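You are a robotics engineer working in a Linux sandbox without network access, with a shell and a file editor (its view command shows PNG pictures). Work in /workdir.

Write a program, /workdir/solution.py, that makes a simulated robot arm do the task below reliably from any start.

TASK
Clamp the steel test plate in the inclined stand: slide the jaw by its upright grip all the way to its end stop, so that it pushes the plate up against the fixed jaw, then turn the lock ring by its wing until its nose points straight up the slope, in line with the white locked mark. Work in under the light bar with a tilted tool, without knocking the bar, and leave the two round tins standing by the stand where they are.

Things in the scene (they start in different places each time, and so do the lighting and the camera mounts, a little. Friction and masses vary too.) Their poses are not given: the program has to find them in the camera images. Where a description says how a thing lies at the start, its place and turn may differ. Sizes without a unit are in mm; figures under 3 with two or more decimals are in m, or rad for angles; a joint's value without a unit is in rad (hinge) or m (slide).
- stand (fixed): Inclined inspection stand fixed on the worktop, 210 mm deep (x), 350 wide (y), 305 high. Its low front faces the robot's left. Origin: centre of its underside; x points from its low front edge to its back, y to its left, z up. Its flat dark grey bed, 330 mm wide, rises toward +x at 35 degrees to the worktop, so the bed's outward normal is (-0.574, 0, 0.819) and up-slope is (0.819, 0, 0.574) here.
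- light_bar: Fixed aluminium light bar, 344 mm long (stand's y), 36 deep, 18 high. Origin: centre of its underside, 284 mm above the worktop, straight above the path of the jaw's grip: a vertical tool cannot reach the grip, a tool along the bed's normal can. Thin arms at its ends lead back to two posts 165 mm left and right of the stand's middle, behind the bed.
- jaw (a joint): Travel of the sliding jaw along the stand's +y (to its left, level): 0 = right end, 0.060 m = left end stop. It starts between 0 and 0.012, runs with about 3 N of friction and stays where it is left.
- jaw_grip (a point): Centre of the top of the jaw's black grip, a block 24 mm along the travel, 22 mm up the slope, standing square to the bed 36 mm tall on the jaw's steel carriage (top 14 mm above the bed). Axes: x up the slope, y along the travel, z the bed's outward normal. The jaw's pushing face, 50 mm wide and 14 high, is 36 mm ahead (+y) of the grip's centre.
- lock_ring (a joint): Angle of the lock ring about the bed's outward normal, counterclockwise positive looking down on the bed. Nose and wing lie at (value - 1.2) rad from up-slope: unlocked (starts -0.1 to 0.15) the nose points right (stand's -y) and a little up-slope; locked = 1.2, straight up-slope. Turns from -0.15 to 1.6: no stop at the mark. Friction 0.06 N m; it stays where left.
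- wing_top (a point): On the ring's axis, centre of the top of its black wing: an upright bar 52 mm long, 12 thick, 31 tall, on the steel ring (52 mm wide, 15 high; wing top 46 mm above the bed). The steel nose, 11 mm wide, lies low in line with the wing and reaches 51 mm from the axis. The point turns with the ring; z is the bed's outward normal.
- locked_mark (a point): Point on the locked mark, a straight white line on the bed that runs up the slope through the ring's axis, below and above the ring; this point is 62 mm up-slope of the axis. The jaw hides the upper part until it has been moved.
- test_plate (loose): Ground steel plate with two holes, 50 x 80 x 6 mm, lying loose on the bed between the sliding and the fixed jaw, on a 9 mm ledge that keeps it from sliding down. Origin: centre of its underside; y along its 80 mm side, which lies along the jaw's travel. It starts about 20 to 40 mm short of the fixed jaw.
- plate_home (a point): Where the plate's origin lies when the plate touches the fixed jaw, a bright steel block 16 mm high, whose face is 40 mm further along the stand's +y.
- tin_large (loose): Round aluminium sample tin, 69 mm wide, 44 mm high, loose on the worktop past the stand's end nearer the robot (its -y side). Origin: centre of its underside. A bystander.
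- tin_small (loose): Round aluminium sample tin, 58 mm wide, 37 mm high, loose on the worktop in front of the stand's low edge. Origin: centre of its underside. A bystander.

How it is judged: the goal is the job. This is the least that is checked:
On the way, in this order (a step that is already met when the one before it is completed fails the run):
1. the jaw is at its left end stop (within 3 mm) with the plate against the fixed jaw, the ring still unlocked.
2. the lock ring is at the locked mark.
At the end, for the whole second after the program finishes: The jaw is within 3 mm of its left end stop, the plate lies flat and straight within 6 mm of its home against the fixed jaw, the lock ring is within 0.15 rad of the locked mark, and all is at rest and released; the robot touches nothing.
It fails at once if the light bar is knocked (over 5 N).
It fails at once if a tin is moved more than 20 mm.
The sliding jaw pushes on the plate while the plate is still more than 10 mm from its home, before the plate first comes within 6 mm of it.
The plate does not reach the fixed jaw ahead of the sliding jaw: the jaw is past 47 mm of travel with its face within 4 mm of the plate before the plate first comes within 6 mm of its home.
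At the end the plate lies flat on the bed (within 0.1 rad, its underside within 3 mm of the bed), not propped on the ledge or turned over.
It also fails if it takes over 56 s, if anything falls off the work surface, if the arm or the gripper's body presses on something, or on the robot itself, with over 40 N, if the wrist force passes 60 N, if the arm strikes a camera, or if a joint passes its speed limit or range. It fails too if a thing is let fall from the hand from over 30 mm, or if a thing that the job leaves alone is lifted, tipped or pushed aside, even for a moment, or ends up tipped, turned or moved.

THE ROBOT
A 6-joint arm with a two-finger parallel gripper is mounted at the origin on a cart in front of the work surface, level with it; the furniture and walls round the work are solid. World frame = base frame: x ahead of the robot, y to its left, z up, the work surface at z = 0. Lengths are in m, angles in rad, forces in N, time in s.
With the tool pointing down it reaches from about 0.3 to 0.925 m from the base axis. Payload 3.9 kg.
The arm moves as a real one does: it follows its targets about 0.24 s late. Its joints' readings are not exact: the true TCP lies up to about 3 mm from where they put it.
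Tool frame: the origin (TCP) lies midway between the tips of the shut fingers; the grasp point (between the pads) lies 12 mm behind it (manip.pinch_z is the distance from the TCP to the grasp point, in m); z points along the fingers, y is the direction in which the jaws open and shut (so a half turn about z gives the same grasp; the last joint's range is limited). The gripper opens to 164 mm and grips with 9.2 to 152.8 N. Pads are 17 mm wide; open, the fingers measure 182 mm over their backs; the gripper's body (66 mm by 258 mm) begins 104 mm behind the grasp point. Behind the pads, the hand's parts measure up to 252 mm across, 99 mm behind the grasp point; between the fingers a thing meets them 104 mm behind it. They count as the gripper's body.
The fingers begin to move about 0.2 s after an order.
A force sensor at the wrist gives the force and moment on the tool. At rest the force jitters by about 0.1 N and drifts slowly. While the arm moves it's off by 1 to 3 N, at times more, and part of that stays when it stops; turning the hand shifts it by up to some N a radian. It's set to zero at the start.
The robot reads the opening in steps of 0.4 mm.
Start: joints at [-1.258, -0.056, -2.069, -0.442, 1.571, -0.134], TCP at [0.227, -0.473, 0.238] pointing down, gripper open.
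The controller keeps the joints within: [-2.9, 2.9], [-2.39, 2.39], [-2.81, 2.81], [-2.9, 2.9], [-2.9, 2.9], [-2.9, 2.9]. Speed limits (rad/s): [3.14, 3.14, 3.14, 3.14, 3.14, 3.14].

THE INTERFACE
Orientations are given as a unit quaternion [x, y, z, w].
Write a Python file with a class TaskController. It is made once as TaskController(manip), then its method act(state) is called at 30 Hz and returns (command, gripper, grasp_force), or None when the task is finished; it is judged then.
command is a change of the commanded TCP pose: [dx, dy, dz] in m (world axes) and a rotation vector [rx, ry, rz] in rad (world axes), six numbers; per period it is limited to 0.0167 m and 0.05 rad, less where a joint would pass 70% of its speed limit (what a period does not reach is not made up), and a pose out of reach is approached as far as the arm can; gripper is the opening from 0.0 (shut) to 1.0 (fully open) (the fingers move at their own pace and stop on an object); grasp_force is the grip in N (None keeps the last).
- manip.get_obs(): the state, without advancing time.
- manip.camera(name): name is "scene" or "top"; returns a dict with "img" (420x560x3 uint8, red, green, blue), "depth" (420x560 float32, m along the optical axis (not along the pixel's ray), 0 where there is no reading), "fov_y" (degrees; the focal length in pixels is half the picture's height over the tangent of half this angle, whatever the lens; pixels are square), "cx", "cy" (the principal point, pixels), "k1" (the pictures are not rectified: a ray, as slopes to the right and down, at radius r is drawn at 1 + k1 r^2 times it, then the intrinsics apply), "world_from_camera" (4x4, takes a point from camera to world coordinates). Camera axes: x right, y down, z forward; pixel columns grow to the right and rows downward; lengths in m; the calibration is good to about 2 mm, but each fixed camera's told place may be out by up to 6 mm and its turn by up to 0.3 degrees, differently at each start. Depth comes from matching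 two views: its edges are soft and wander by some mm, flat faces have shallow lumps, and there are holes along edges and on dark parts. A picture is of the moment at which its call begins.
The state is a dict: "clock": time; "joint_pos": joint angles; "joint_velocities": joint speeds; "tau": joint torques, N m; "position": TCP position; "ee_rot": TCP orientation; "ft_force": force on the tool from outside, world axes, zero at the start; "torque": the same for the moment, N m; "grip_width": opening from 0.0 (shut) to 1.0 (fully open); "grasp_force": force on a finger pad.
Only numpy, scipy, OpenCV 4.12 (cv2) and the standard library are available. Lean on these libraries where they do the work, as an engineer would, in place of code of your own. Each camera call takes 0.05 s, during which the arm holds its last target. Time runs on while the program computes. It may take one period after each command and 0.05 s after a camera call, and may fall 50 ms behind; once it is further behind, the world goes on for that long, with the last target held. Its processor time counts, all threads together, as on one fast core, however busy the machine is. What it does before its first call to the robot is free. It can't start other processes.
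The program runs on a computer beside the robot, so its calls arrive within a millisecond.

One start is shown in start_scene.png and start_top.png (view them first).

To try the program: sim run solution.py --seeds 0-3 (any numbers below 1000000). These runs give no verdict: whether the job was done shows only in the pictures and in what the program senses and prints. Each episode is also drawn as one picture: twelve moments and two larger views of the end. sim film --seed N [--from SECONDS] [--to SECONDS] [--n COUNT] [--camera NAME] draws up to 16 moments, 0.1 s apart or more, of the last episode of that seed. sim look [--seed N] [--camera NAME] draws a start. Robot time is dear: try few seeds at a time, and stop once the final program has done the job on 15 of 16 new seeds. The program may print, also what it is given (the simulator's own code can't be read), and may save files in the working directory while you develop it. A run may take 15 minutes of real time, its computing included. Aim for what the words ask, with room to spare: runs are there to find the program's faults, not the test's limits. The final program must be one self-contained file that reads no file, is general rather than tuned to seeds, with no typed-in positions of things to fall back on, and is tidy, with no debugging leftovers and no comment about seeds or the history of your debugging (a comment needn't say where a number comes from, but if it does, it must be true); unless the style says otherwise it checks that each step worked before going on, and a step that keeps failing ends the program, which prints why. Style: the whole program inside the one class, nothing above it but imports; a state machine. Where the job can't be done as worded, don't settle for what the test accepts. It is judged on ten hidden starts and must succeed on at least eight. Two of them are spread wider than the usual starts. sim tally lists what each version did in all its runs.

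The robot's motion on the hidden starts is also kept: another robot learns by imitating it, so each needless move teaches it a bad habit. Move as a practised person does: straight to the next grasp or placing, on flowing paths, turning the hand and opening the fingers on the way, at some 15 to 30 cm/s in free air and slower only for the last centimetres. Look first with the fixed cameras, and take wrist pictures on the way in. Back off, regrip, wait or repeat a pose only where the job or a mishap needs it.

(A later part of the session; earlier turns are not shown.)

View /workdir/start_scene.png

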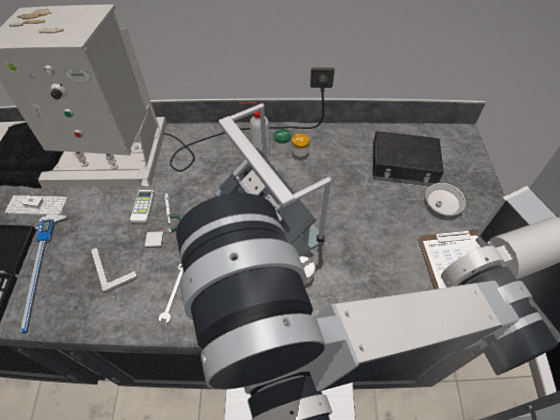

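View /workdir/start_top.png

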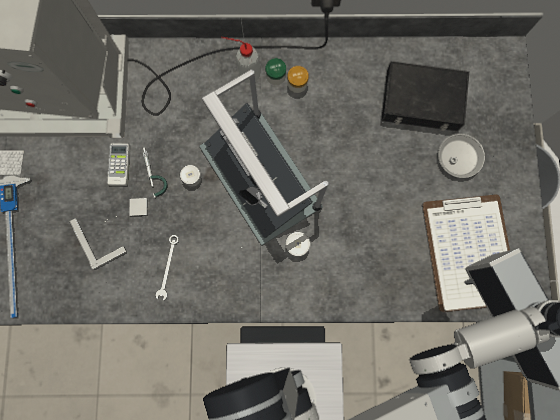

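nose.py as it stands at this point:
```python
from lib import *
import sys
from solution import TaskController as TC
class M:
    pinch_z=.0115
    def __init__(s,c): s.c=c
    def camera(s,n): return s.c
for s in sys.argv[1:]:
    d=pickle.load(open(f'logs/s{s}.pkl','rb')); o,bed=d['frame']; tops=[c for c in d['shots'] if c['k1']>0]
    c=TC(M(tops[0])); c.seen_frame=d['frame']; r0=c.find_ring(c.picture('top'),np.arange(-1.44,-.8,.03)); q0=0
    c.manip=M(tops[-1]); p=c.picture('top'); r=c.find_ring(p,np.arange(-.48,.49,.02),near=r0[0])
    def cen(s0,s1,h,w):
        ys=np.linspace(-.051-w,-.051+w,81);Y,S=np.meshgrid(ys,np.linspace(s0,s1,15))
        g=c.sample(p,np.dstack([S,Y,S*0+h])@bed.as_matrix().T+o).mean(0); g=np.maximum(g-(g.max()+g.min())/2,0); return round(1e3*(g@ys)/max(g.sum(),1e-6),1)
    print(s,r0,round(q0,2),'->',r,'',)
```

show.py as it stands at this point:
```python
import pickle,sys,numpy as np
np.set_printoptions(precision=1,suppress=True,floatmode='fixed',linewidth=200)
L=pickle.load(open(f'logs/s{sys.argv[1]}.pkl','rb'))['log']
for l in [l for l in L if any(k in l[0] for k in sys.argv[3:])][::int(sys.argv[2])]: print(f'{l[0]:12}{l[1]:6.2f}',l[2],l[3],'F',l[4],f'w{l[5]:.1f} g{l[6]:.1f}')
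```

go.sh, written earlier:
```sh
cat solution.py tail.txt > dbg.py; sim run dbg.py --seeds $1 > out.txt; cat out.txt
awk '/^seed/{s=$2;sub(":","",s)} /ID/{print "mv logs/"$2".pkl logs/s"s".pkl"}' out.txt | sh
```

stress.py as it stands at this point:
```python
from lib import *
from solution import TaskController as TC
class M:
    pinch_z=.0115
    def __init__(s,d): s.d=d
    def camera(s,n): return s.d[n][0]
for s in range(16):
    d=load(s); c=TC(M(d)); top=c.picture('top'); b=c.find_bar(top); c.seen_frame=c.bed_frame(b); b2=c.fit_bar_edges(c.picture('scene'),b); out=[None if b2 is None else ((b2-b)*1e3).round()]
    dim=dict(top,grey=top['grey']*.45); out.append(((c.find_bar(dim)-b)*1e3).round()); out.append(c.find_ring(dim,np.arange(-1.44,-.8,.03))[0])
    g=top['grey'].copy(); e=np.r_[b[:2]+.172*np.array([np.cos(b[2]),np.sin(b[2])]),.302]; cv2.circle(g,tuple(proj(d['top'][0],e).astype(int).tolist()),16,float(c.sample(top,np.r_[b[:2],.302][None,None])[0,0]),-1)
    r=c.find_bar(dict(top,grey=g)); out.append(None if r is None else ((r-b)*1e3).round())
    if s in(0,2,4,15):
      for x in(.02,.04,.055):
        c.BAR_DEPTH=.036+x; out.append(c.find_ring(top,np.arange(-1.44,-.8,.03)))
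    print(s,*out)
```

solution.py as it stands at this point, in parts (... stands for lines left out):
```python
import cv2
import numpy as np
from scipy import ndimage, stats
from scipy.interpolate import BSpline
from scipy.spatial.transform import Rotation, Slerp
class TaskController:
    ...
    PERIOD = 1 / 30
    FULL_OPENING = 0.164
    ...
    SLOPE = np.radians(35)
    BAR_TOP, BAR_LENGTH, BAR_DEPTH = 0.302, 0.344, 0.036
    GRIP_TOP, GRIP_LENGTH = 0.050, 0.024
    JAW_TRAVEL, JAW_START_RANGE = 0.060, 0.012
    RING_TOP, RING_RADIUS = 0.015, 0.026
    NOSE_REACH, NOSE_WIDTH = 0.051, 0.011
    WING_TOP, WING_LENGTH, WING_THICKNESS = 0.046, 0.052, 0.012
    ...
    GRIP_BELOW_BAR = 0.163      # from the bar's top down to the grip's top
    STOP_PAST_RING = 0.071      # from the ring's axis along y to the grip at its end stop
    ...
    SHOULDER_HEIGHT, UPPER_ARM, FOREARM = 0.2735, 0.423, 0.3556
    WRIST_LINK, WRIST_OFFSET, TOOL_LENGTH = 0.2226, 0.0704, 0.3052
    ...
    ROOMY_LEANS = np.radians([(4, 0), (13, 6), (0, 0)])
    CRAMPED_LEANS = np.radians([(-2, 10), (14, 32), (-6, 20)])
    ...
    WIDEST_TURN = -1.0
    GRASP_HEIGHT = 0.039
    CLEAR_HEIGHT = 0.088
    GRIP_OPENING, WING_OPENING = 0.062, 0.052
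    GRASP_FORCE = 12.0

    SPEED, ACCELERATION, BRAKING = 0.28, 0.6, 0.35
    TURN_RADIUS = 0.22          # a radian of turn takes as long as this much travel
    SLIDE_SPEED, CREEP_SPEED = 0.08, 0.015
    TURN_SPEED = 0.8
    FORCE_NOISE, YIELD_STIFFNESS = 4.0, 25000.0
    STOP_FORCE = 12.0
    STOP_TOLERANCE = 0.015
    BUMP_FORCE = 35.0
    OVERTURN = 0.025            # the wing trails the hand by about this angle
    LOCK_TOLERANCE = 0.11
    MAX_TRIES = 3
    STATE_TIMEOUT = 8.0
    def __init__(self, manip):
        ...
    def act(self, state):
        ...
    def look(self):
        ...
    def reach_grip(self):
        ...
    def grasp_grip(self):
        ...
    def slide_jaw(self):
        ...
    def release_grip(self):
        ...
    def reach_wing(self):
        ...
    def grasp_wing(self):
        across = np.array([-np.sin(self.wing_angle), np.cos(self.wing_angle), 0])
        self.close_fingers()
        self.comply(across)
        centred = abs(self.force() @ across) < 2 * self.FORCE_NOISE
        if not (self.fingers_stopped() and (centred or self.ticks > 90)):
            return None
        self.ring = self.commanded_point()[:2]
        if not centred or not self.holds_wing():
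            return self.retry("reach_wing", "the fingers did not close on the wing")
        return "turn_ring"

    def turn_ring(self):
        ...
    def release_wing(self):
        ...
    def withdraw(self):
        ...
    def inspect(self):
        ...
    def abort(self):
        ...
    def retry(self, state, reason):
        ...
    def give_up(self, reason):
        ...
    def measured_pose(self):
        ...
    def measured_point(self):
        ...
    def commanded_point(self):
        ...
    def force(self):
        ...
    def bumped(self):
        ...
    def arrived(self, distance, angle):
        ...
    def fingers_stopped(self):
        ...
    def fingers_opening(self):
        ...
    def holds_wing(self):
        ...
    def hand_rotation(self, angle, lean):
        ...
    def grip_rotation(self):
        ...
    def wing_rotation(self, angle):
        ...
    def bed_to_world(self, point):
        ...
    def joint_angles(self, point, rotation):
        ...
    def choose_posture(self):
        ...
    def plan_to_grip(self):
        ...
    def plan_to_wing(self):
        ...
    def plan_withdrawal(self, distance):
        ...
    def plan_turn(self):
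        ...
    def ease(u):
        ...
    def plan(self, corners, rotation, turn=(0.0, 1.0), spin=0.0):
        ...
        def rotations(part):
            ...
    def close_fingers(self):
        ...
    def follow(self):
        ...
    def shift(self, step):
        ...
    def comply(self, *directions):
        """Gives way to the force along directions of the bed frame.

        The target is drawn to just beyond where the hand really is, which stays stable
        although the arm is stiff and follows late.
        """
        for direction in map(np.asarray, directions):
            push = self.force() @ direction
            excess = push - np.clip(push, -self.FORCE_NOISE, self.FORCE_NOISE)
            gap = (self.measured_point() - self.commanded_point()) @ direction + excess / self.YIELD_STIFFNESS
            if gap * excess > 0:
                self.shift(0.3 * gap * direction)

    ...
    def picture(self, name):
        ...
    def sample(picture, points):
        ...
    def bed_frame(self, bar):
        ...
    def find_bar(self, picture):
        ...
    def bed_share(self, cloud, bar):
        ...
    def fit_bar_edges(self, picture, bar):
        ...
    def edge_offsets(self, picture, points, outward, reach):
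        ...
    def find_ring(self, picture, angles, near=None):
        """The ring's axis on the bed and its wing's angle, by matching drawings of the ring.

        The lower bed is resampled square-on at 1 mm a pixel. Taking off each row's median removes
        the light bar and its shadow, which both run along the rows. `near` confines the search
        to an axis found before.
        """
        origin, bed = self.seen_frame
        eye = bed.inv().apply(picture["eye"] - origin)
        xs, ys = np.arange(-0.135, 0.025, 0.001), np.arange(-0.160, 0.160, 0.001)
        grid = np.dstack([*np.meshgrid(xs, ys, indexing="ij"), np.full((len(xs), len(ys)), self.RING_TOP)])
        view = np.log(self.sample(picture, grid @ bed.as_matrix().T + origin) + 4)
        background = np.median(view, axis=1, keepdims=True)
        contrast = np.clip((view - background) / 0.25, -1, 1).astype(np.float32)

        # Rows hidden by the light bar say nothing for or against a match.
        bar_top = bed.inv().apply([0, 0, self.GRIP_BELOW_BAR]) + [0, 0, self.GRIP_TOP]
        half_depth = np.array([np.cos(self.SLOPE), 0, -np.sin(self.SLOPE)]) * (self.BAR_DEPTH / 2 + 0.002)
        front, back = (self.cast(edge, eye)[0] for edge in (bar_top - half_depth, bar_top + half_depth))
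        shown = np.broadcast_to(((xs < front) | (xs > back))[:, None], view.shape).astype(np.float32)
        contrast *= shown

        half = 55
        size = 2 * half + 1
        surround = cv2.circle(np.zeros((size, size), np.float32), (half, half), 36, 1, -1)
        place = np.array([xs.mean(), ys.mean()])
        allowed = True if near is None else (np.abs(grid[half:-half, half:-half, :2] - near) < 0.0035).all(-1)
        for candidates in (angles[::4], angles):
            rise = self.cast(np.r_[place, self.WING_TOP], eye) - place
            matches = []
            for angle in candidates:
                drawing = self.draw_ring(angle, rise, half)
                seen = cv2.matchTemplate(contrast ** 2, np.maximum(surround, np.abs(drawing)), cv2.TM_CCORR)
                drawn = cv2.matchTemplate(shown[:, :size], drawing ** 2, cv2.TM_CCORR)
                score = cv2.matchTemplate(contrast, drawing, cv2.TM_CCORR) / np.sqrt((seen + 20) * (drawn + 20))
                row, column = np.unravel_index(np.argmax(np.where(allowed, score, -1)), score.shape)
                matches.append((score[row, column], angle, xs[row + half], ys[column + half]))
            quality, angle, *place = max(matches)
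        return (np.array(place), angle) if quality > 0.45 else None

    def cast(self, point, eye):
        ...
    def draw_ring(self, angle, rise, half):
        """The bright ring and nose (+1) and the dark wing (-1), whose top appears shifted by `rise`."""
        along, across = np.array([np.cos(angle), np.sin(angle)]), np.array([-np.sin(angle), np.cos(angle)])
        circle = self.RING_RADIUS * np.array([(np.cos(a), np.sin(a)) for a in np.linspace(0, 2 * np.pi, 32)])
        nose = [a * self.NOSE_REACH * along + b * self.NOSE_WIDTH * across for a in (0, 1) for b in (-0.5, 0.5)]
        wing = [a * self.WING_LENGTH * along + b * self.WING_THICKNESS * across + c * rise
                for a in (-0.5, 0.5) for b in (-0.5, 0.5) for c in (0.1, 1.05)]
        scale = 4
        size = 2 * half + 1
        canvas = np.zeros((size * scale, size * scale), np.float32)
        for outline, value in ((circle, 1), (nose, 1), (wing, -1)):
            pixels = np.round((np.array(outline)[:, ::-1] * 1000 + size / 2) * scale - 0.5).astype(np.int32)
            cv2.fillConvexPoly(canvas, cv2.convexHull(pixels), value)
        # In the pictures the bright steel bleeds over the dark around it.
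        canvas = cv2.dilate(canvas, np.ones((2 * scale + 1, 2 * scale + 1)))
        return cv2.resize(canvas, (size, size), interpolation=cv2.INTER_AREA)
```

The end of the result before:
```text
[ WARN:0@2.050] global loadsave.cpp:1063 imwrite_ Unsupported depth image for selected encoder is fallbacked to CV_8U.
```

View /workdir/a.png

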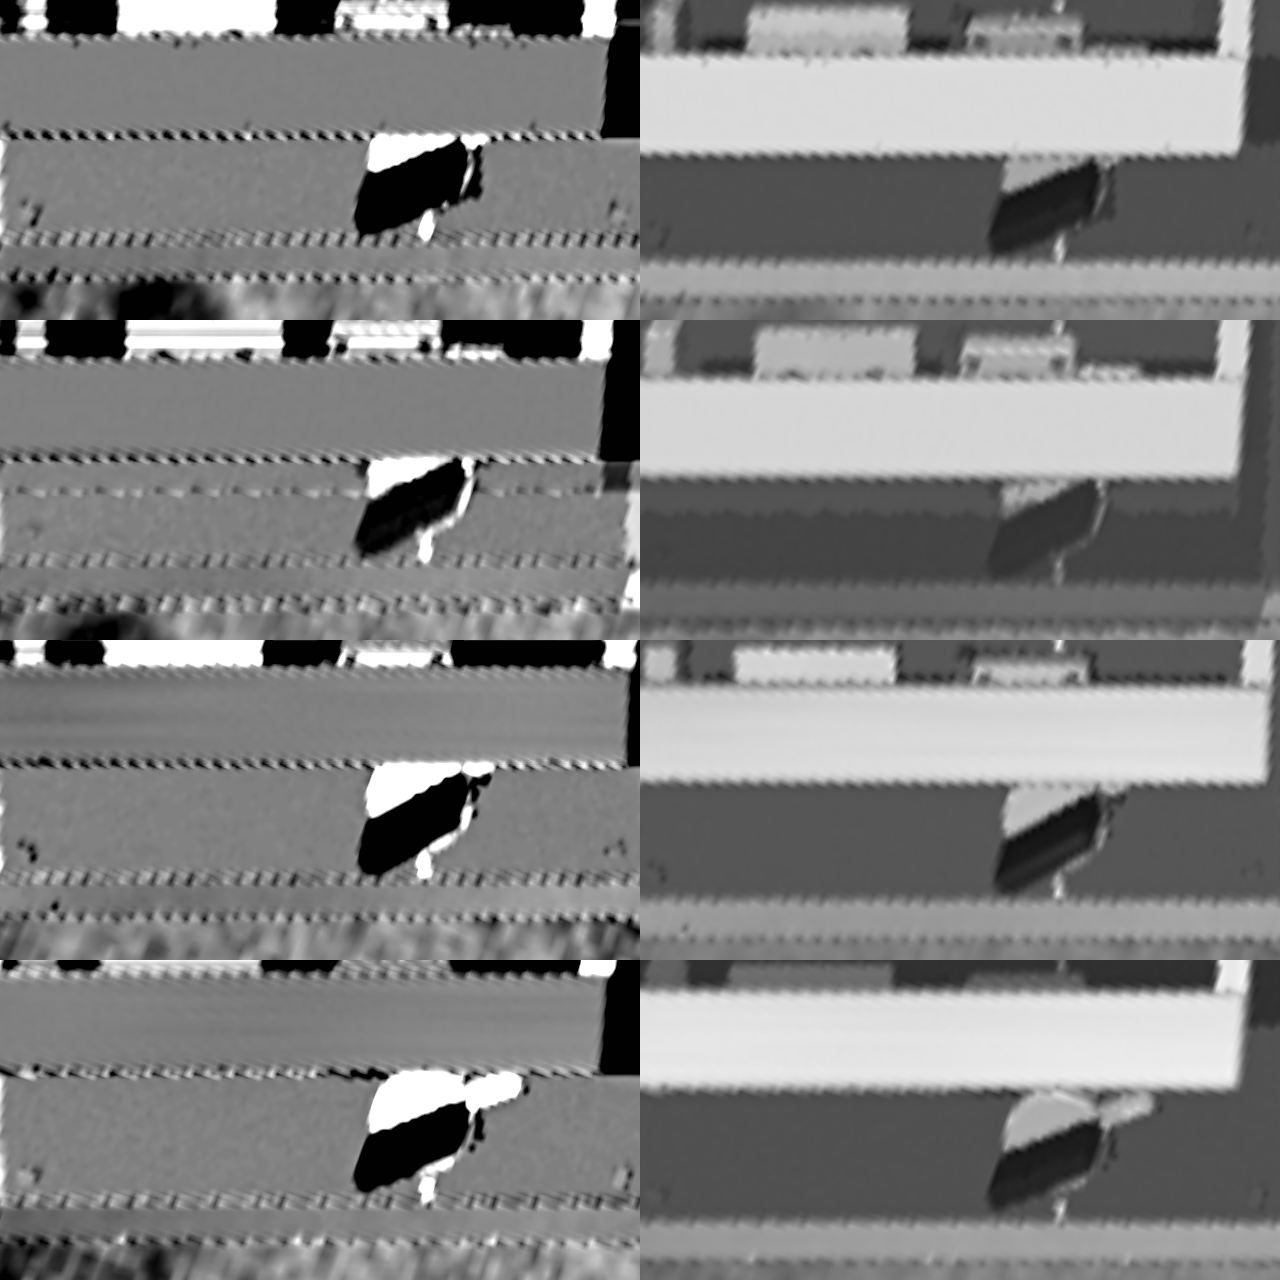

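```bash
cd /workdir; python - <<'E'
s=open('solution.py').read()
def rep(a,b,n=1):
    global s
    assert s.count(a)==n,a
    s=s.replace(a,b)
rep("(half, half), 36, 1, -1)\n","(half, half), half, 1, -1)\n        surround[half + 20:] = 0    # the jaw and the ledge lie there\n")
rep("        scale = 4\n","        foot = -rise * self.RING_TOP / (self.WING_TOP - self.RING_TOP)\n        mark = [foot + (x, y) for x in (-0.050, 0) for y in (-0.0015, 0.0015)]\n        scale = 4\n")
rep("((circle, 1),","((mark, 1), (circle, 1),")
rep("The bright ring and nose (+1) and the dark wing (-1), whose top appears shifted by `rise`.","The bright mark, ring and nose (+1) and the dark wing (-1), its top shifted by `rise`.")
rep("        return (np.array(place), angle) if","        TaskController.Q=quality\n        return (np.array(place), angle) if")
open('solution.py','w').write(s)
E
sed -i 's/print(s,\*out)/print(s,*out[2:3],*out[4:],round(TC.Q,2))/' stress.py; sed -i "s/,r,'',/,r,TC.Q,/" nose.py;  python stress.py; python nose.py 2 8 9 12 15 0 1 3 4; sed -i '/TaskController.Q=/d' solution.py
```

```text
0 [-0.056 -0.051] (array([-0.056, -0.051]), np.float64(-1.1999999999999997)) (array([-0.056, -0.051]), np.float64(-1.1999999999999997)) (array([-0.057, -0.05 ]), np.float64(-1.1399999999999997)) 0.89
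1 [-0.057 -0.051] 0.85
2 [-0.055 -0.051] (array([-0.056, -0.05 ]), np.float64(-1.0799999999999996)) (array([-0.057, -0.049]), np.float64(-1.0199999999999996)) (array([-0.057, -0.049]), np.float64(-1.0499999999999996)) 0.83
3 [-0.056 -0.052] 0.81
4 [-0.056 -0.05 ] (array([-0.057, -0.05 ]), np.float64(-1.2899999999999998)) (array([-0.058, -0.05 ]), np.float64(-1.2599999999999998)) (array([-0.058, -0.049]), np.float64(-1.1699999999999997)) 0.69
5 [-0.056 -0.051] 0.85
6 [-0.056 -0.051] 0.85
7 [-0.056 -0.049] 0.77
8 [-0.056 -0.051] 0.9
9 [-0.056 -0.051] 0.87
10 [-0.057 -0.05 ] 0.9
11 [-0.056 -0.051] 0.83
12 [-0.057 -0.049] 0.85
13 [-0.056 -0.049] 0.87
14 [-0.056 -0.051] 0.88
15 [-0.056 -0.05 ] (array([-0.056, -0.05 ]), np.float64(-1.1099999999999997)) (array([-0.057, -0.049]), np.float64(-1.0799999999999996)) (array([-0.057, -0.049]), np.float64(-1.0799999999999996)) 0.66
2 (array([-0.055, -0.051]), np.float64(-1.0499999999999996)) 0 -> (array([-0.055, -0.05 ]), np.float64(0.020000000000000462)) 0.7082853
8 (array([-0.056, -0.051]), np.float64(-1.2299999999999998)) 0 -> (array([-0.056, -0.051]), np.float64(-0.019999999999999574)) 0.86782414
9 (array([-0.056, -0.051]), np.float64(-1.0499999999999996)) 0 -> (array([-0.056, -0.051]), np.float64(4.440892098500626e-16)) 0.8849748
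12 (array([-0.057, -0.049]), np.float64(-1.0199999999999996)) 0 -> (array([-0.056, -0.05 ]), np.float64(0.020000000000000462)) 0.8838866
15 (array([-0.056, -0.05 ]), np.float64(-1.1099999999999997)) 0 -> (array([-0.056, -0.05 ]), np.float64(0.020000000000000462)) 0.94070655
0 (array([-0.056, -0.051]), np.float64(-1.1999999999999997)) 0 -> (array([-0.055, -0.052]), np.float64(4.440892098500626e-16)) 0.86659443
1 (array([-0.057, -0.051]), np.float64(-1.1099999999999997)) 0 -> (array([-0.058, -0.051]), np.float64(-0.019999999999999574)) 0.88662696
3 (array([-0.056, -0.052]), np.float64(-1.1399999999999997)) 0 -> (array([-0.055, -0.052]), np.float64(-0.03999999999999959)) 0.8437198
4 (array([-0.056, -0.05 ]), np.float64(-1.2299999999999998)) 0 -> (array([-0.055, -0.051]), np.float64(4.440892098500626e-16)) 0.880593
```

```bash
cd /workdir; grep -n "Q=" solution.py; md5sum solution.py; sim run solution.py --seeds 100-103; sim run solution.py --seeds 104-107
```

```text
84f4f13a3f0c85aaab72effddfb951cc  solution.py
seed 100: ran (14.19 s, 0.17 s of it while the program computed)
  peaks (forces smoothed over 0.04 s; joint_speed as a share of its limit): {'wrist_N': 27.45, 'joint_speed': 0.49}
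  printed:
    Done: the jaw is at its end stop and the ring +0.02 rad from its mark.
seed 101: ran (17.45 s)
  peaks (forces smoothed over 0.04 s; joint_speed as a share of its limit): {'wrist_N': 25.72, 'joint_speed': 0.45}
  printed:
    Trying again: the fingers did not close on the wing.
    Done: the jaw is at its end stop and the ring +0.02 rad from its mark.
seed 102: ran (14.71 s, 0.09 s of it while the program computed)
  peaks (forces smoothed over 0.04 s; joint_speed as a share of its limit): {'wrist_N': 26.48, 'joint_speed': 0.48}
  printed:
    Done: the jaw is at its end stop and the ring +0.04 rad from its mark.
seed 103: ran (13.16 s, 0.14 s of it while the program computed)
  peaks (forces smoothed over 0.04 s; joint_speed as a share of its limit): {'wrist_N': 24.89, 'joint_speed': 0.44}
  printed:
    Done: the jaw is at its end stop and the ring +0.00 rad from its mark.
seed 100 drawn, picture: /workdir/pics/film_32_100.png
seed 101 drawn, picture: /workdir/pics/film_32_101.png
seed 102 drawn, picture: /workdir/pics/film_32_102.png
seed 103 drawn, picture: /workdir/pics/film_32_103.png
4 run
seed 104: ran (14.82 s, 0.11 s of it while the program computed)
  peaks (forces smoothed over 0.04 s; joint_speed as a share of its limit): {'wrist_N': 27.1, 'joint_speed': 0.48}
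  printed:
    Done: the jaw is at its end stop and the ring +0.00 rad from its mark.
seed 105: ran (13.82 s, 0.07 s of it while the program computed)
  peaks (forces smoothed over 0.04 s; joint_speed as a share of its limit): {'wrist_N': 25.09, 'joint_speed': 0.48}
  printed:
    Done: the jaw is at its end stop and the ring +0.04 rad from its mark.
seed 106: ran (14.08 s, 0.17 s of it while the program computed)
  peaks (forces smoothed over 0.04 s; joint_speed as a share of its limit): {'wrist_N': 26.11, 'joint_speed': 0.46}
  printed:
    Done: the jaw is at its end stop and the ring +0.00 rad from its mark.
seed 107: ran (13.66 s, 0.17 s of it while the program computed)
  peaks (forces smoothed over 0.04 s; joint_speed as a share of its limit): {'wrist_N': 28.12, 'joint_speed': 0.54}
  printed:
    Done: the jaw is at its end stop and the ring +0.00 rad from its mark.
seed 104 drawn, picture: /workdir/pics/film_36_104.png
seed 105 drawn, picture: /workdir/pics/film_36_105.png
seed 106 drawn, picture: /workdir/pics/film_36_106.png
seed 107 drawn, picture: /workdir/pics/film_36_107.png
4 run
```

```bash
cd /workdir; sh go.sh 101; python show.py 101 2 grasp_wing
```

```text
seed 101: ran (17.6 s, 0.1 s of it while the program computed)
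  peaks (forces smoothed over 0.04 s; joint_speed as a share of its limit): {'wrist_N': 25.72, 'joint_speed': 0.45}
  printed:
    look           0.0 p[ 218.1 -532.6   32.6] F[0. 0. 0.] pk0 w163.9 [ 0.59  -0.053  0.098] yaw 32 ring [-0.055 -0.05 ] -1.0 False [13.  6.]
    reach_grip     3.9 p[  0.5 -29.   46.7] F[-0.2 -0.2 -0.2] pk4 w62.1
    grasp_grip     4.6 p[  0.3 -30.   39.2] F[-1.7 -2.7  4.1] pk5 w23.9
    slide_jaw      6.0 p[ 0.2 20.  39.2] F[ -7.9 -15.8  16.8] pk24 w23.9
    release_grip   6.3 p[ 0.4 20.8 39.4] F[-1.  -0.5  0.9] pk28 w29.0
    reach_wing     8.1 p[-55.8 -49.5  45.4] F[ 0.1  0.2 -0.1] pk3 w52.1
    Trying again: the fingers did not close on the wing.
    grasp_wing    11.2 p[-55.5 -51.4  38.8] F[-5.3 -8.3 10.7] pk22 w13.5
    reach_wing    12.3 p[-57.3 -50.9  46.3] F[ 0.5 -0.4 -0.7] pk15 w52.1
    grasp_wing    13.0 p[-55.6 -51.5  39.1] F[-1.3 -2.5  3.6] pk5 w13.1
    turn_ring     14.8 p[-54.1 -50.2  39. ] F[ 1.1  4.  -4.2] pk15 w11.9
    release_wing  15.1 p[-54.4 -50.4  38.8] F[-0.  -0.4  0.3] pk8 w17.1
    withdraw      16.1 p[-55.  -51.2 114.2] F[-0.1 -0.8  1. ] pk2 w52.1
    Done: the jaw is at its end stop and the ring +0.02 rad from its mark.
    inspect       16.1 p[-54.9 -51.2 115.3] F[ 0.2 -0.6  0.3] pk1 w52.1
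    ID 5d7247
seed 101 drawn, picture: /workdir/pics/film_37_101.png
1 run
grasp_wing    8.17 [-55.6 -50.0  44.1] [-55.0 -51.0  39.0] F [0.0 0.0 0.0] w52.1 g0.0
grasp_wing    8.23 [-55.4 -50.7  42.1] [-55.0 -51.0  39.0] F [0.0 0.0 0.0] w52.1 g0.0
grasp_wing    8.30 [-55.3 -51.0  40.8] [-55.0 -51.0  39.0] F [0.0 0.0 0.0] w52.1 g0.0
grasp_wing    8.37 [-55.1 -51.0  40.2] [-55.0 -51.0  39.0] F [0.0 0.0 0.0] w52.1 g0.0
grasp_wing    8.43 [-55.0 -51.1  39.8] [-55.0 -51.0  39.0] F [0.1 0.1 0.4] w46.9 g0.0
grasp_wing    8.50 [-54.9 -51.1  39.5] [-55.0 -51.0  39.0] F [ 0.1 -0.1  0.9] w38.2 g0.0
grasp_wing    8.57 [-54.8 -51.0  39.3] [-55.0 -51.0  39.0] F [0.1 0.1 0.9] w28.6 g0.0
grasp_wing    8.63 [-54.8 -51.0  39.2] [-55.0 -51.0  39.0] F [ 0.0 -0.2  0.7] w18.7 g0.0
grasp_wing    8.70 [-55.4 -51.3  38.9] [-55.4 -51.2  39.0] F [ -6.1 -12.0  10.1] w13.5 g12.0
grasp_wing    8.77 [-55.5 -51.4  38.8] [-55.6 -51.3  39.0] F [ -5.7 -11.9  11.2] w13.5 g12.0
grasp_wing    8.83 [-55.5 -51.3  38.9] [-55.7 -51.4  39.0] F [ -6.1 -12.2  11.6] w13.5 g12.0
grasp_wing    8.90 [-55.4 -51.4  38.8] [-55.7 -51.4  39.0] F [ -6.0 -11.4  11.4] w13.5 g12.0
grasp_wing    8.97 [-55.4 -51.4  38.8] [-55.7 -51.4  39.0] F [ -5.6 -10.2  11.3] w13.5 g12.0
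grasp_wing    9.03 [-55.4 -51.4  38.8] [-55.7 -51.4  39.0] F [-5.5 -9.6 11.1] w13.5 g12.0
grasp_wing    9.10 [-55.4 -51.4  38.8] [-55.7 -51.4  39.0] F [-5.3 -9.1 11.0] w13.5 g12.0
grasp_wing    9.17 [-55.5 -51.4  38.8] [-55.7 -51.4  39.0] F [-5.3 -8.8 10.9] w13.5 g12.0
grasp_wing    9.23 [-55.4 -51.4  38.8] [-55.7 -51.4  39.0] F [-5.4 -8.6 10.6] w13.5 g12.0
grasp_wing    9.30 [-55.5 -51.4  38.8] [-55.7 -51.4  39.0] F [-5.2 -8.5 10.7] w13.5 g12.0
grasp_wing    9.37 [-55.5 -51.4  38.8] [-55.7 -51.4  39.0] F [-5.2 -8.5 10.6] w13.5 g12.0
grasp_wing    9.43 [-55.5 -51.4  38.8] [-55.7 -51.4  39.0] F [-5.3 -8.5 10.7] w13.5 g12.0
grasp_wing    9.50 [-55.5 -51.5  38.8] [-55.7 -51.4  39.0] F [-5.2 -8.5 10.7] w13.5 g12.0
grasp_wing    9.57 [-55.5 -51.4  38.8] [-55.7 -51.4  39.0] F [-5.1 -8.6 10.7] w13.5 g12.0
grasp_wing    9.63 [-55.4 -51.4  38.8] [-55.7 -51.4  39.0] F [-5.2 -8.6 10.7] w13.5 g12.0
grasp_wing    9.70 [-55.4 -51.4  38.8] [-55.7 -51.4  39.0] F [-5.2 -8.2 10.7] w13.5 g12.0
grasp_wing    9.77 [-55.5 -51.4  38.8] [-55.7 -51.4  39.0] F [-5.2 -8.5 10.5] w13.5 g12.0
grasp_wing    9.83 [-55.5 -51.5  38.9] [-55.7 -51.4  39.0] F [-5.2 -8.6 10.7] w13.5 g12.0
grasp_wing    9.90 [-55.5 -51.4  38.8] [-55.7 -51.4  39.0] F [-5.1 -8.5 10.5] w13.5 g12.0
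grasp_wing    9.97 [-55.5 -51.4  38.8] [-55.7 -51.4  39.0] F [-5.1 -8.6 10.6] w13.5 g12.0
grasp_wing   10.03 [-55.5 -51.4  38.8] [-55.7 -51.4  39.0] F [-5.2 -8.4 10.7] w13.5 g12.0
grasp_wing   10.10 [-55.4 -51.4  38.9] [-55.7 -51.4  39.0] F [-5.0 -8.5 10.7] w13.5 g12.0
grasp_wing   10.17 [-55.5 -51.5  38.8] [-55.7 -51.4  39.0] F [-5.1 -8.5 10.6] w13.5 g12.0
grasp_wing   10.23 [-55.5 -51.4  38.8] [-55.7 -51.4  39.0] F [-5.2 -8.4 10.6] w13.5 g12.0
grasp_wing   10.30 [-55.5 -51.4  38.8] [-55.7 -51.4  39.0] F [-5.1 -8.6 10.7] w13.5 g12.0
grasp_wing   10.37 [-55.4 -51.4  38.8] [-55.7 -51.4  39.0] F [-5.0 -8.3 10.7] w13.5 g12.0
grasp_wing   10.43 [-55.5 -51.4  38.8] [-55.7 -51.4  39.0] F [-5.1 -8.5 10.6] w13.5 g12.0
grasp_wing   10.50 [-55.5 -51.4  38.8] [-55.7 -51.4  39.0] F [-5.1 -8.4 10.6] w13.5 g12.0
grasp_wing   10.57 [-55.5 -51.5  38.8] [-55.7 -51.4  39.0] F [-5.2 -8.4 10.7] w13.5 g12.0
grasp_wing   10.63 [-55.4 -51.5  38.8] [-55.7 -51.4  39.0] F [-5.0 -8.5 10.5] w13.5 g12.0
grasp_wing   10.70 [-55.5 -51.5  38.8] [-55.7 -51.4  39.0] F [-5.3 -8.4 10.7] w13.5 g12.0
grasp_wing   10.77 [-55.5 -51.5  38.8] [-55.7 -51.4  39.0] F [-5.2 -8.4 10.6] w13.5 g12.0
grasp_wing   10.83 [-55.4 -51.4  38.9] [-55.7 -51.4  39.0] F [-5.1 -8.4 10.7] w13.5 g12.0
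grasp_wing   10.90 [-55.4 -51.5  38.8] [-55.7 -51.4  39.0] F [-5.2 -8.4 10.5] w13.5 g12.0
grasp_wing   10.97 [-55.4 -51.5  38.8] [-55.7 -51.4  39.0] F [-5.0 -8.4 10.6] w13.5 g12.0
grasp_wing   11.03 [-55.5 -51.4  38.8] [-55.7 -51.4  39.0] F [-5.2 -8.5 10.7] w13.5 g12.0
grasp_wing   11.10 [-55.5 -51.5  38.8] [-55.7 -51.4  39.0] F [-5.2 -8.6 10.5] w13.5 g12.0
grasp_wing   11.17 [-55.4 -51.4  38.8] [-55.7 -51.4  39.0] F [-5.2 -8.4 10.7] w13.5 g12.0
grasp_wing   12.33 [-57.0 -51.1  44.7] [-55.7 -51.4  39.0] F [0.0 0.0 0.0] w52.1 g0.0
grasp_wing   12.40 [-56.5 -51.4  42.4] [-55.7 -51.4  39.0] F [0.0 0.0 0.0] w52.1 g0.0
grasp_wing   12.47 [-56.1 -51.4  41.0] [-55.7 -51.4  39.0] F [0.0 0.0 0.0] w52.1 g0.0
grasp_wing   12.53 [-55.9 -51.4  40.2] [-55.7 -51.4  39.0] F [0.0 0.0 0.0] w52.1 g0.0
grasp_wing   12.60 [-55.7 -51.5  39.8] [-55.7 -51.4  39.0] F [ 0.2  0.4 -0.0] w46.9 g0.0
grasp_wing   12.67 [-55.6 -51.4  39.5] [-55.7 -51.4  39.0] F [0.3 0.0 0.1] w38.2 g0.0
grasp_wing   12.73 [-55.6 -51.4  39.4] [-55.7 -51.4  39.0] F [0.4 0.2 0.5] w28.6 g0.0
grasp_wing   12.80 [-55.5 -51.4  39.3] [-55.7 -51.4  39.0] F [0.1 0.4 0.2] w18.7 g0.0
grasp_wing   12.87 [-55.6 -51.5  39.1] [-55.7 -51.4  39.0] F [-0.4 -2.0  3.1] w13.1 g11.8
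grasp_wing   12.93 [-55.6 -51.5  39.1] [-55.7 -51.4  39.0] F [-1.1 -2.5  3.5] w13.1 g11.8
```

```bash
cd /workdir; python - <<'E'
s=open('solution.py').read()
def rep(a,b,n=1):
    global s
    assert s.count(a)==n,a
    s=s.replace(a,b)
rep('''            if gap * excess > 0:
                self.shift(0.3 * gap * direction)
''','''            step = max(0.3 * gap * np.sign(excess), self.YIELD_CREEP * abs(excess) * self.PERIOD)
            self.shift(step * np.sign(excess) * direction)
''')
rep("although the arm is stiff and follows late.","although the arm is stiff and follows late. A slow creep eases what force is left.")
rep("    FORCE_NOISE, YIELD_STIFFNESS = 4.0, 25000.0\n","    FORCE_NOISE = 4.0\n    YIELD_STIFFNESS = 25000.0   # N/m\n    YIELD_CREEP = 0.00015       # m/s per N\n")
rep("< 2 * self.FORCE_NOISE","< self.GRASP_FORCE")
open('solution.py','w').write(s)
E
sh go.sh 101; md5sum solution.py; sim run solution.py --seeds 200-203 | grep -v printed
```

```text
seed 101: ran (13.4 s, 0.1 s of it while the program computed)
  peaks (forces smoothed over 0.04 s; joint_speed as a share of its limit): {'wrist_N': 29.48, 'joint_speed': 0.45}
  printed:
    look           0.0 p[ 218.1 -532.6   32.6] F[0. 0. 0.] pk0 w163.9 [ 0.59  -0.053  0.098] yaw 32 ring [-0.055 -0.05 ] -1.0 False [13.  6.]
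    reach_grip     3.9 p[  0.5 -29.   46.7] F[-0.2 -0.2 -0.2] pk4 w62.1
    grasp_grip     4.6 p[  0.3 -30.   39.2] F[-1.7 -2.7  4.1] pk5 w23.9
    slide_jaw      6.0 p[ 0.2 20.1 39.2] F[ -6.4 -17.5   8.7] pk21 w23.9
    release_grip   6.3 p[ 0.1 21.2 39.8] F[-1.4  0.   0.8] pk31 w29.0
    reach_wing     8.1 p[-55.7 -49.3  45.5] F[ 0.1  0.2 -0. ] pk3 w52.1
    grasp_wing     8.8 p[-55.5 -51.4  38.8] F[ -5.9 -12.   11.3] pk22 w13.5
    turn_ring     10.6 p[-54.  -50.2  39.2] F[ 1.8  4.1 -6.5] pk18 w11.9
    release_wing  10.9 p[-54.2 -50.4  39.2] F[-0.3 -1.1  0.5] pk8 w17.1
    withdraw      11.9 p[-55.  -51.4 114.3] F[-0.5 -1.4  1.5] pk3 w52.1
    Done: the jaw is at its end stop and the ring +0.02 rad from its mark.
    inspect       11.9 p[-55.  -51.4 115.4] F[-0.3 -1.3  1.6] pk2 w52.1
    ID 5d7247
seed 101 drawn, picture: /workdir/pics/film_38_101.png
1 run
88f6b76b195940beb527bd3b892f503f  solution.py
seed 200: ran (14.0 s, 0.08 s of it while the program computed)
  peaks (forces smoothed over 0.04 s; joint_speed as a share of its limit): {'wrist_N': 29.34, 'joint_speed': 0.48}
    Done: the jaw is at its end stop and the ring +0.00 rad from its mark.
seed 201: ran (13.44 s, 0.19 s of it while the program computed)
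  peaks (forces smoothed over 0.04 s; joint_speed as a share of its limit): {'wrist_N': 27.23, 'joint_speed': 0.48}
    Done: the jaw is at its end stop and the ring +0.00 rad from its mark.
seed 202: ran (13.65 s)
  peaks (forces smoothed over 0.04 s; joint_speed as a share of its limit): {'wrist_N': 28.63, 'joint_speed': 0.5}
    Done: the jaw is at its end stop and the ring +0.00 rad from its mark.
seed 203: ran (13.52 s, 0.17 s of it while the program computed)
  peaks (forces smoothed over 0.04 s; joint_speed as a share of its limit): {'wrist_N': 29.38, 'joint_speed': 0.48}
    Done: the jaw is at its end stop and the ring +0.04 rad from its mark.
seed 200 drawn, picture: /workdir/pics/film_42_200.png
seed 201 drawn, picture: /workdir/pics/film_42_201.png
seed 202 drawn, picture: /workdir/pics/film_42_202.png
seed 203 drawn, picture: /workdir/pics/film_42_203.png
4 run
```

```bash
cd /workdir; for r in 204-207 208-211 212-215; do sim run solution.py --seeds $r | grep -v -e printed -e drawn; done
python - <<'E'
import cv2,glob,numpy as np
ims=[]
for s in range(200,216):
    im=cv2.imread(glob.glob(f'/workdir/pics/film_*_{s}.png')[0])[675+70:675+320,200:450]
    im=cv2.resize(im,None,fx=2,fy=2,interpolation=cv2.INTER_CUBIC); im=(255*(im/255)**.7).astype(np.uint8); cv2.putText(im,str(s),(5,25),0,.8,(0,0,255),2); ims.append(im)
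cv2.imwrite('/workdir/a.png',np.vstack([np.hstack(ims[i:i+4]) for i in range(0,16,4)]))
E
```

View /workdir/a.png

```text
seed 204: ran (15.1 s, 0.18 s of it while the program computed)
  peaks (forces smoothed over 0.04 s; joint_speed as a share of its limit): {'wrist_N': 31.4, 'joint_speed': 0.48}
    Done: the jaw is at its end stop and the ring +0.08 rad from its mark.
seed 205: ran (13.26 s, 0.07 s of it while the program computed)
  peaks (forces smoothed over 0.04 s; joint_speed as a share of its limit): {'wrist_N': 26.42, 'joint_speed': 0.43}
    Done: the jaw is at its end stop and the ring -0.02 rad from its mark.
seed 206: ran (13.94 s, 0.12 s of it while the program computed)
  peaks (forces smoothed over 0.04 s; joint_speed as a share of its limit): {'wrist_N': 27.96, 'joint_speed': 0.52}
    Done: the jaw is at its end stop and the ring +0.00 rad from its mark.
seed 207: ran (13.98 s, 0.17 s of it while the program computed)
  peaks (forces smoothed over 0.04 s; joint_speed as a share of its limit): {'wrist_N': 32.71, 'joint_speed': 0.42}
    Done: the jaw is at its end stop and the ring +0.00 rad from its mark.
4 run
seed 208: ran (13.76 s, 0.11 s of it while the program computed)
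  peaks (forces smoothed over 0.04 s; joint_speed as a share of its limit): {'wrist_N': 25.71, 'joint_speed': 0.47}
    Done: the jaw is at its end stop and the ring +0.02 rad from its mark.
seed 209: ran (13.77 s, 0.08 s of it while the program computed)
  peaks (forces smoothed over 0.04 s; joint_speed as a share of its limit): {'wrist_N': 26.79, 'joint_speed': 0.51}
    Done: the jaw is at its end stop and the ring +0.02 rad from its mark.
seed 210: ran (13.62 s, 0.14 s of it while the program computed)
  peaks (forces smoothed over 0.04 s; joint_speed as a share of its limit): {'wrist_N': 25.46, 'joint_speed': 0.53}
    Done: the jaw is at its end stop and the ring +0.00 rad from its mark.
seed 211: ran (13.96 s, 0.07 s of it while the program computed)
  peaks (forces smoothed over 0.04 s; joint_speed as a share of its limit): {'wrist_N': 25.51, 'joint_speed': 0.53}
    Done: the jaw is at its end stop and the ring -0.02 rad from its mark.
4 run
seed 212: ran (13.37 s, 0.15 s of it while the program computed)
  peaks (forces smoothed over 0.04 s; joint_speed as a share of its limit): {'wrist_N': 23.3, 'joint_speed': 0.53}
    Done: the jaw is at its end stop and the ring -0.04 rad from its mark.
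seed 213: ran (14.44 s, 0.16 s of it while the program computed)
  peaks (forces smoothed over 0.04 s; joint_speed as a share of its limit): {'wrist_N': 28.2, 'joint_speed': 0.48}
    Done: the jaw is at its end stop and the ring +0.02 rad from its mark.
seed 214: ran (13.6 s, 0.08 s of it while the program computed)
  peaks (forces smoothed over 0.04 s; joint_speed as a share of its limit): {'wrist_N': 31.15, 'joint_speed': 0.46}
    Done: the jaw is at its end stop and the ring -0.02 rad from its mark.
seed 215: ran (13.55 s, 0.2 s of it while the program computed)
  peaks (forces smoothed over 0.04 s; joint_speed as a share of its limit): {'wrist_N': 25.26, 'joint_speed': 0.44}
    Done: the jaw is at its end stop and the ring +0.02 rad from its mark.
4 run
```

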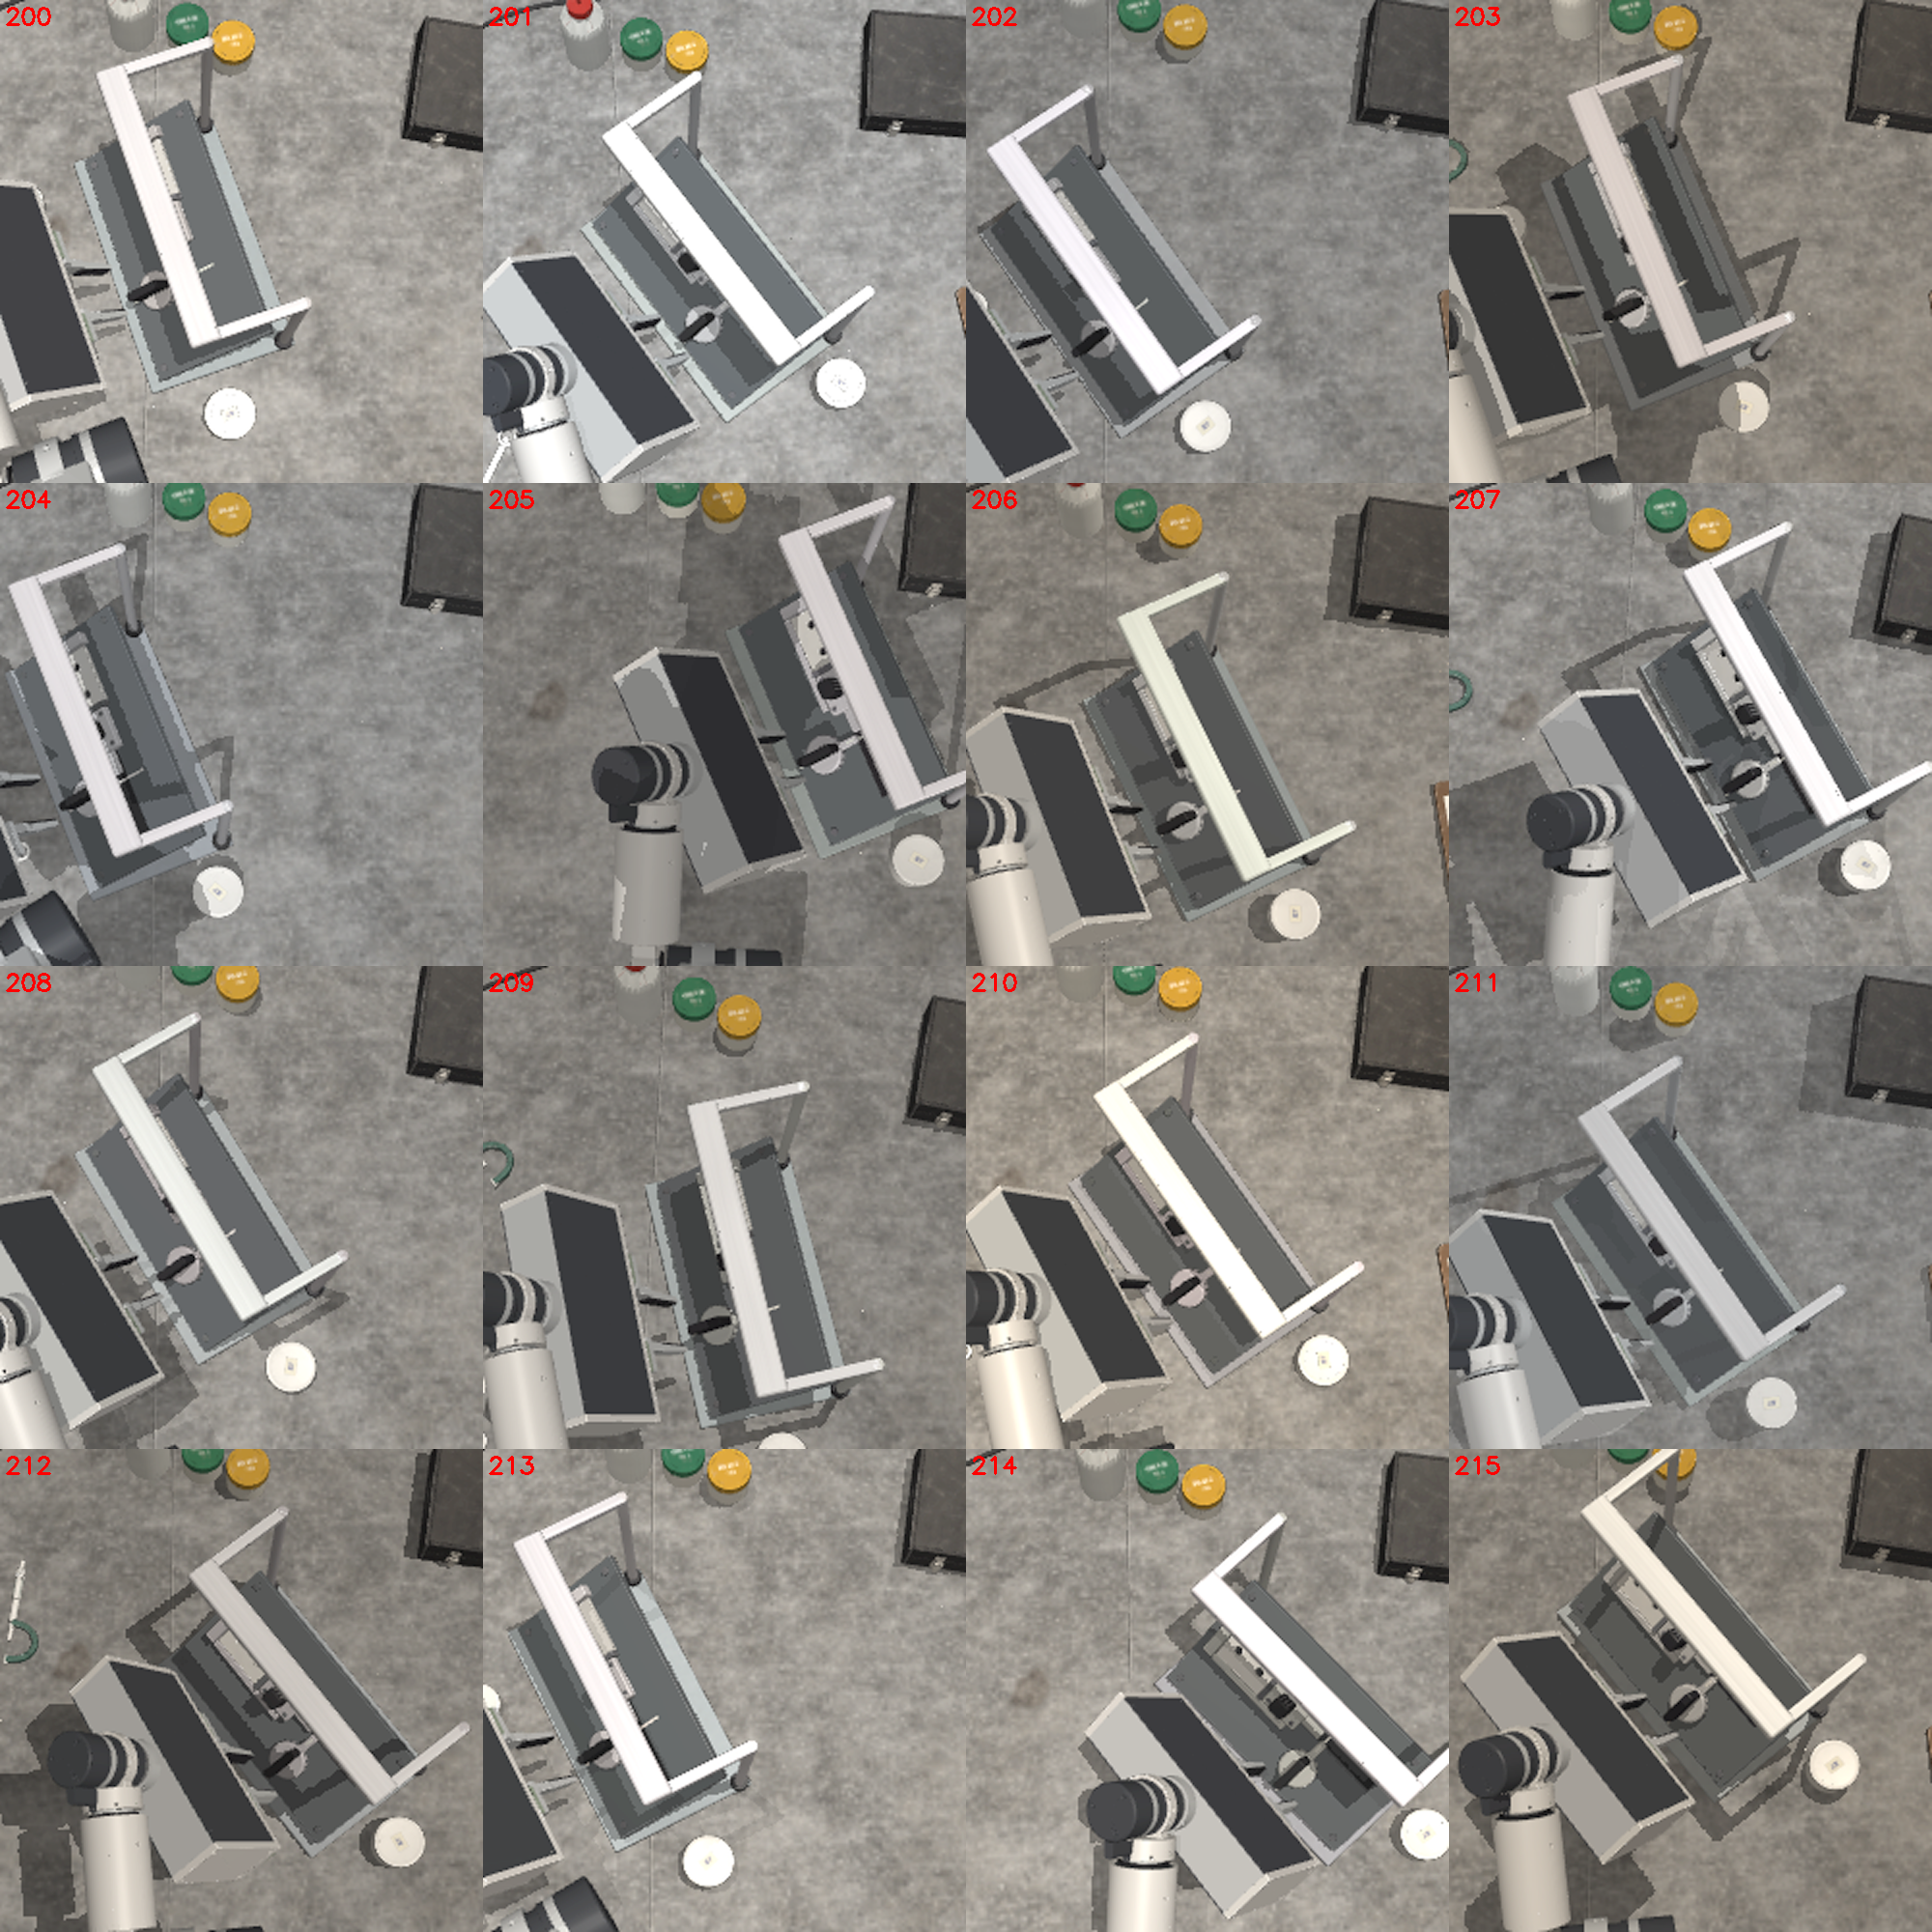

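```bash
cd /workdir; sim film --seed 213 --camera top --n 16 | tee f.txt; cp $(grep -o '/workdir/pics/[^ ]*png' f.txt) a.png; sim tally; md5sum solution.py; grep -n -i -e seed -e pickle -e 'open(' solution.py
```

View /workdir/a.png

```text
picture: /workdir/pics/part_0_213.png
version 1, dump.py: 4 runs, on seeds 0-3; peak wrist force 0 N, highest fall 0 mm, largest shift of a thing to be left alone 0 mm
version 2, probe.py: 1 runs, on seeds 0; peak wrist force 1 N, highest fall 0 mm, largest shift of a thing to be left alone 0 mm
version 3, dump.py: 12 runs, on seeds 4-15; peak wrist force 0 N, highest fall 0 mm, largest shift of a thing to be left alone 0 mm
version 4, dbg.py: 2 runs, on seeds 0-1; peak wrist force 28 N, highest fall 0 mm, largest shift of a thing to be left alone 0 mm
version 5, dbg.py: 4 runs, on seeds 1-4; peak wrist force 32 N, highest fall 0 mm, largest shift of a thing to be left alone 0 mm
version 6, dbg.py: 5 runs, on seeds 2,8-9,12,15; peak wrist force 32 N, highest fall 0 mm, largest shift of a thing to be left alone 0 mm
version 7, solution.py: 8 runs, on seeds 100-107; peak wrist force 28 N, highest fall 0 mm, largest shift of a thing to be left alone 0 mm
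version 8, dbg.py: 1 runs, on seeds 101; peak wrist force 26 N, highest fall 0 mm, largest shift of a thing to be left alone 0 mm
version 9, dbg.py: 1 runs, on seeds 101; peak wrist force 30 N, highest fall 0 mm, largest shift of a thing to be left alone 0 mm
version 10, solution.py as it stands: 16 runs, on seeds 200-215; peak wrist force 33 N, highest fall 0 mm, largest shift of a thing to be left alone 0 mm
88f6b76b195940beb527bd3b892f503f  solution.py
```

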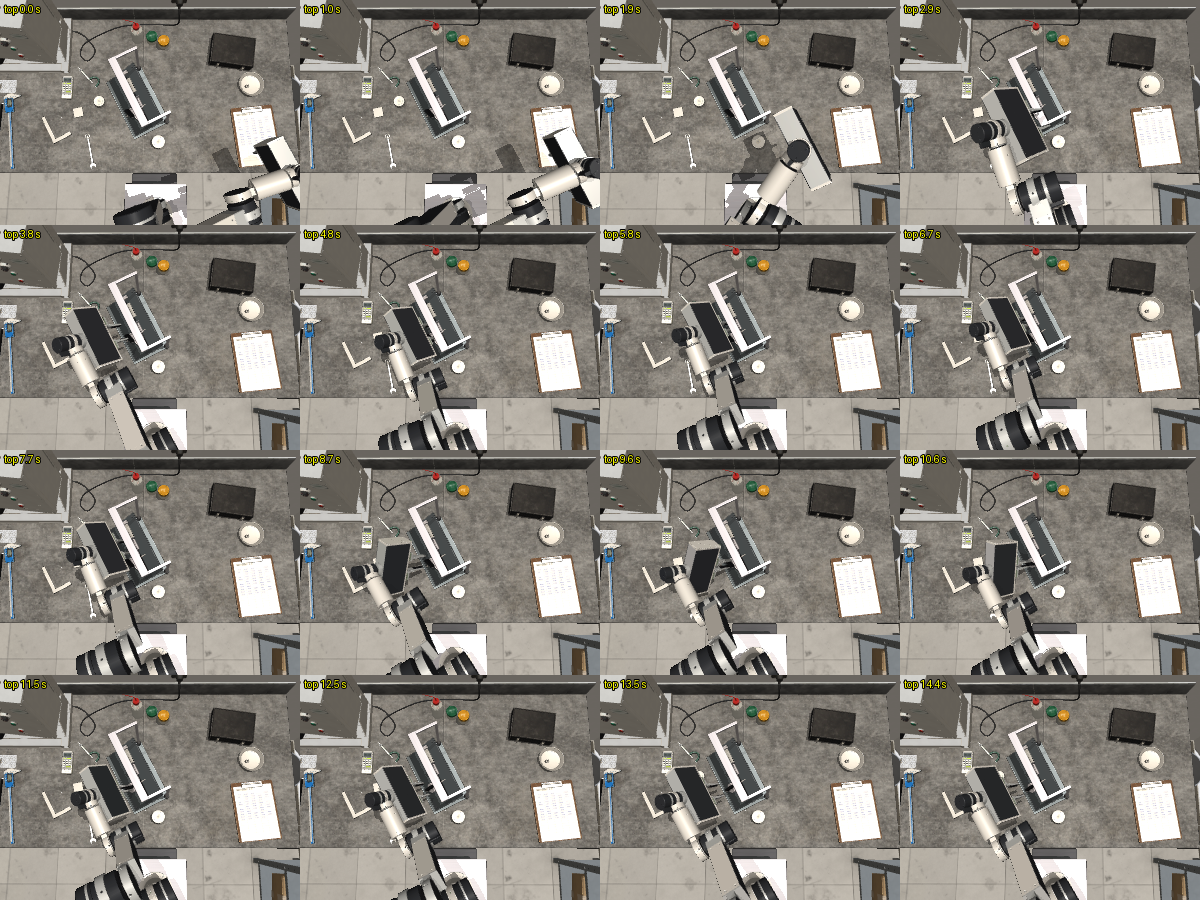

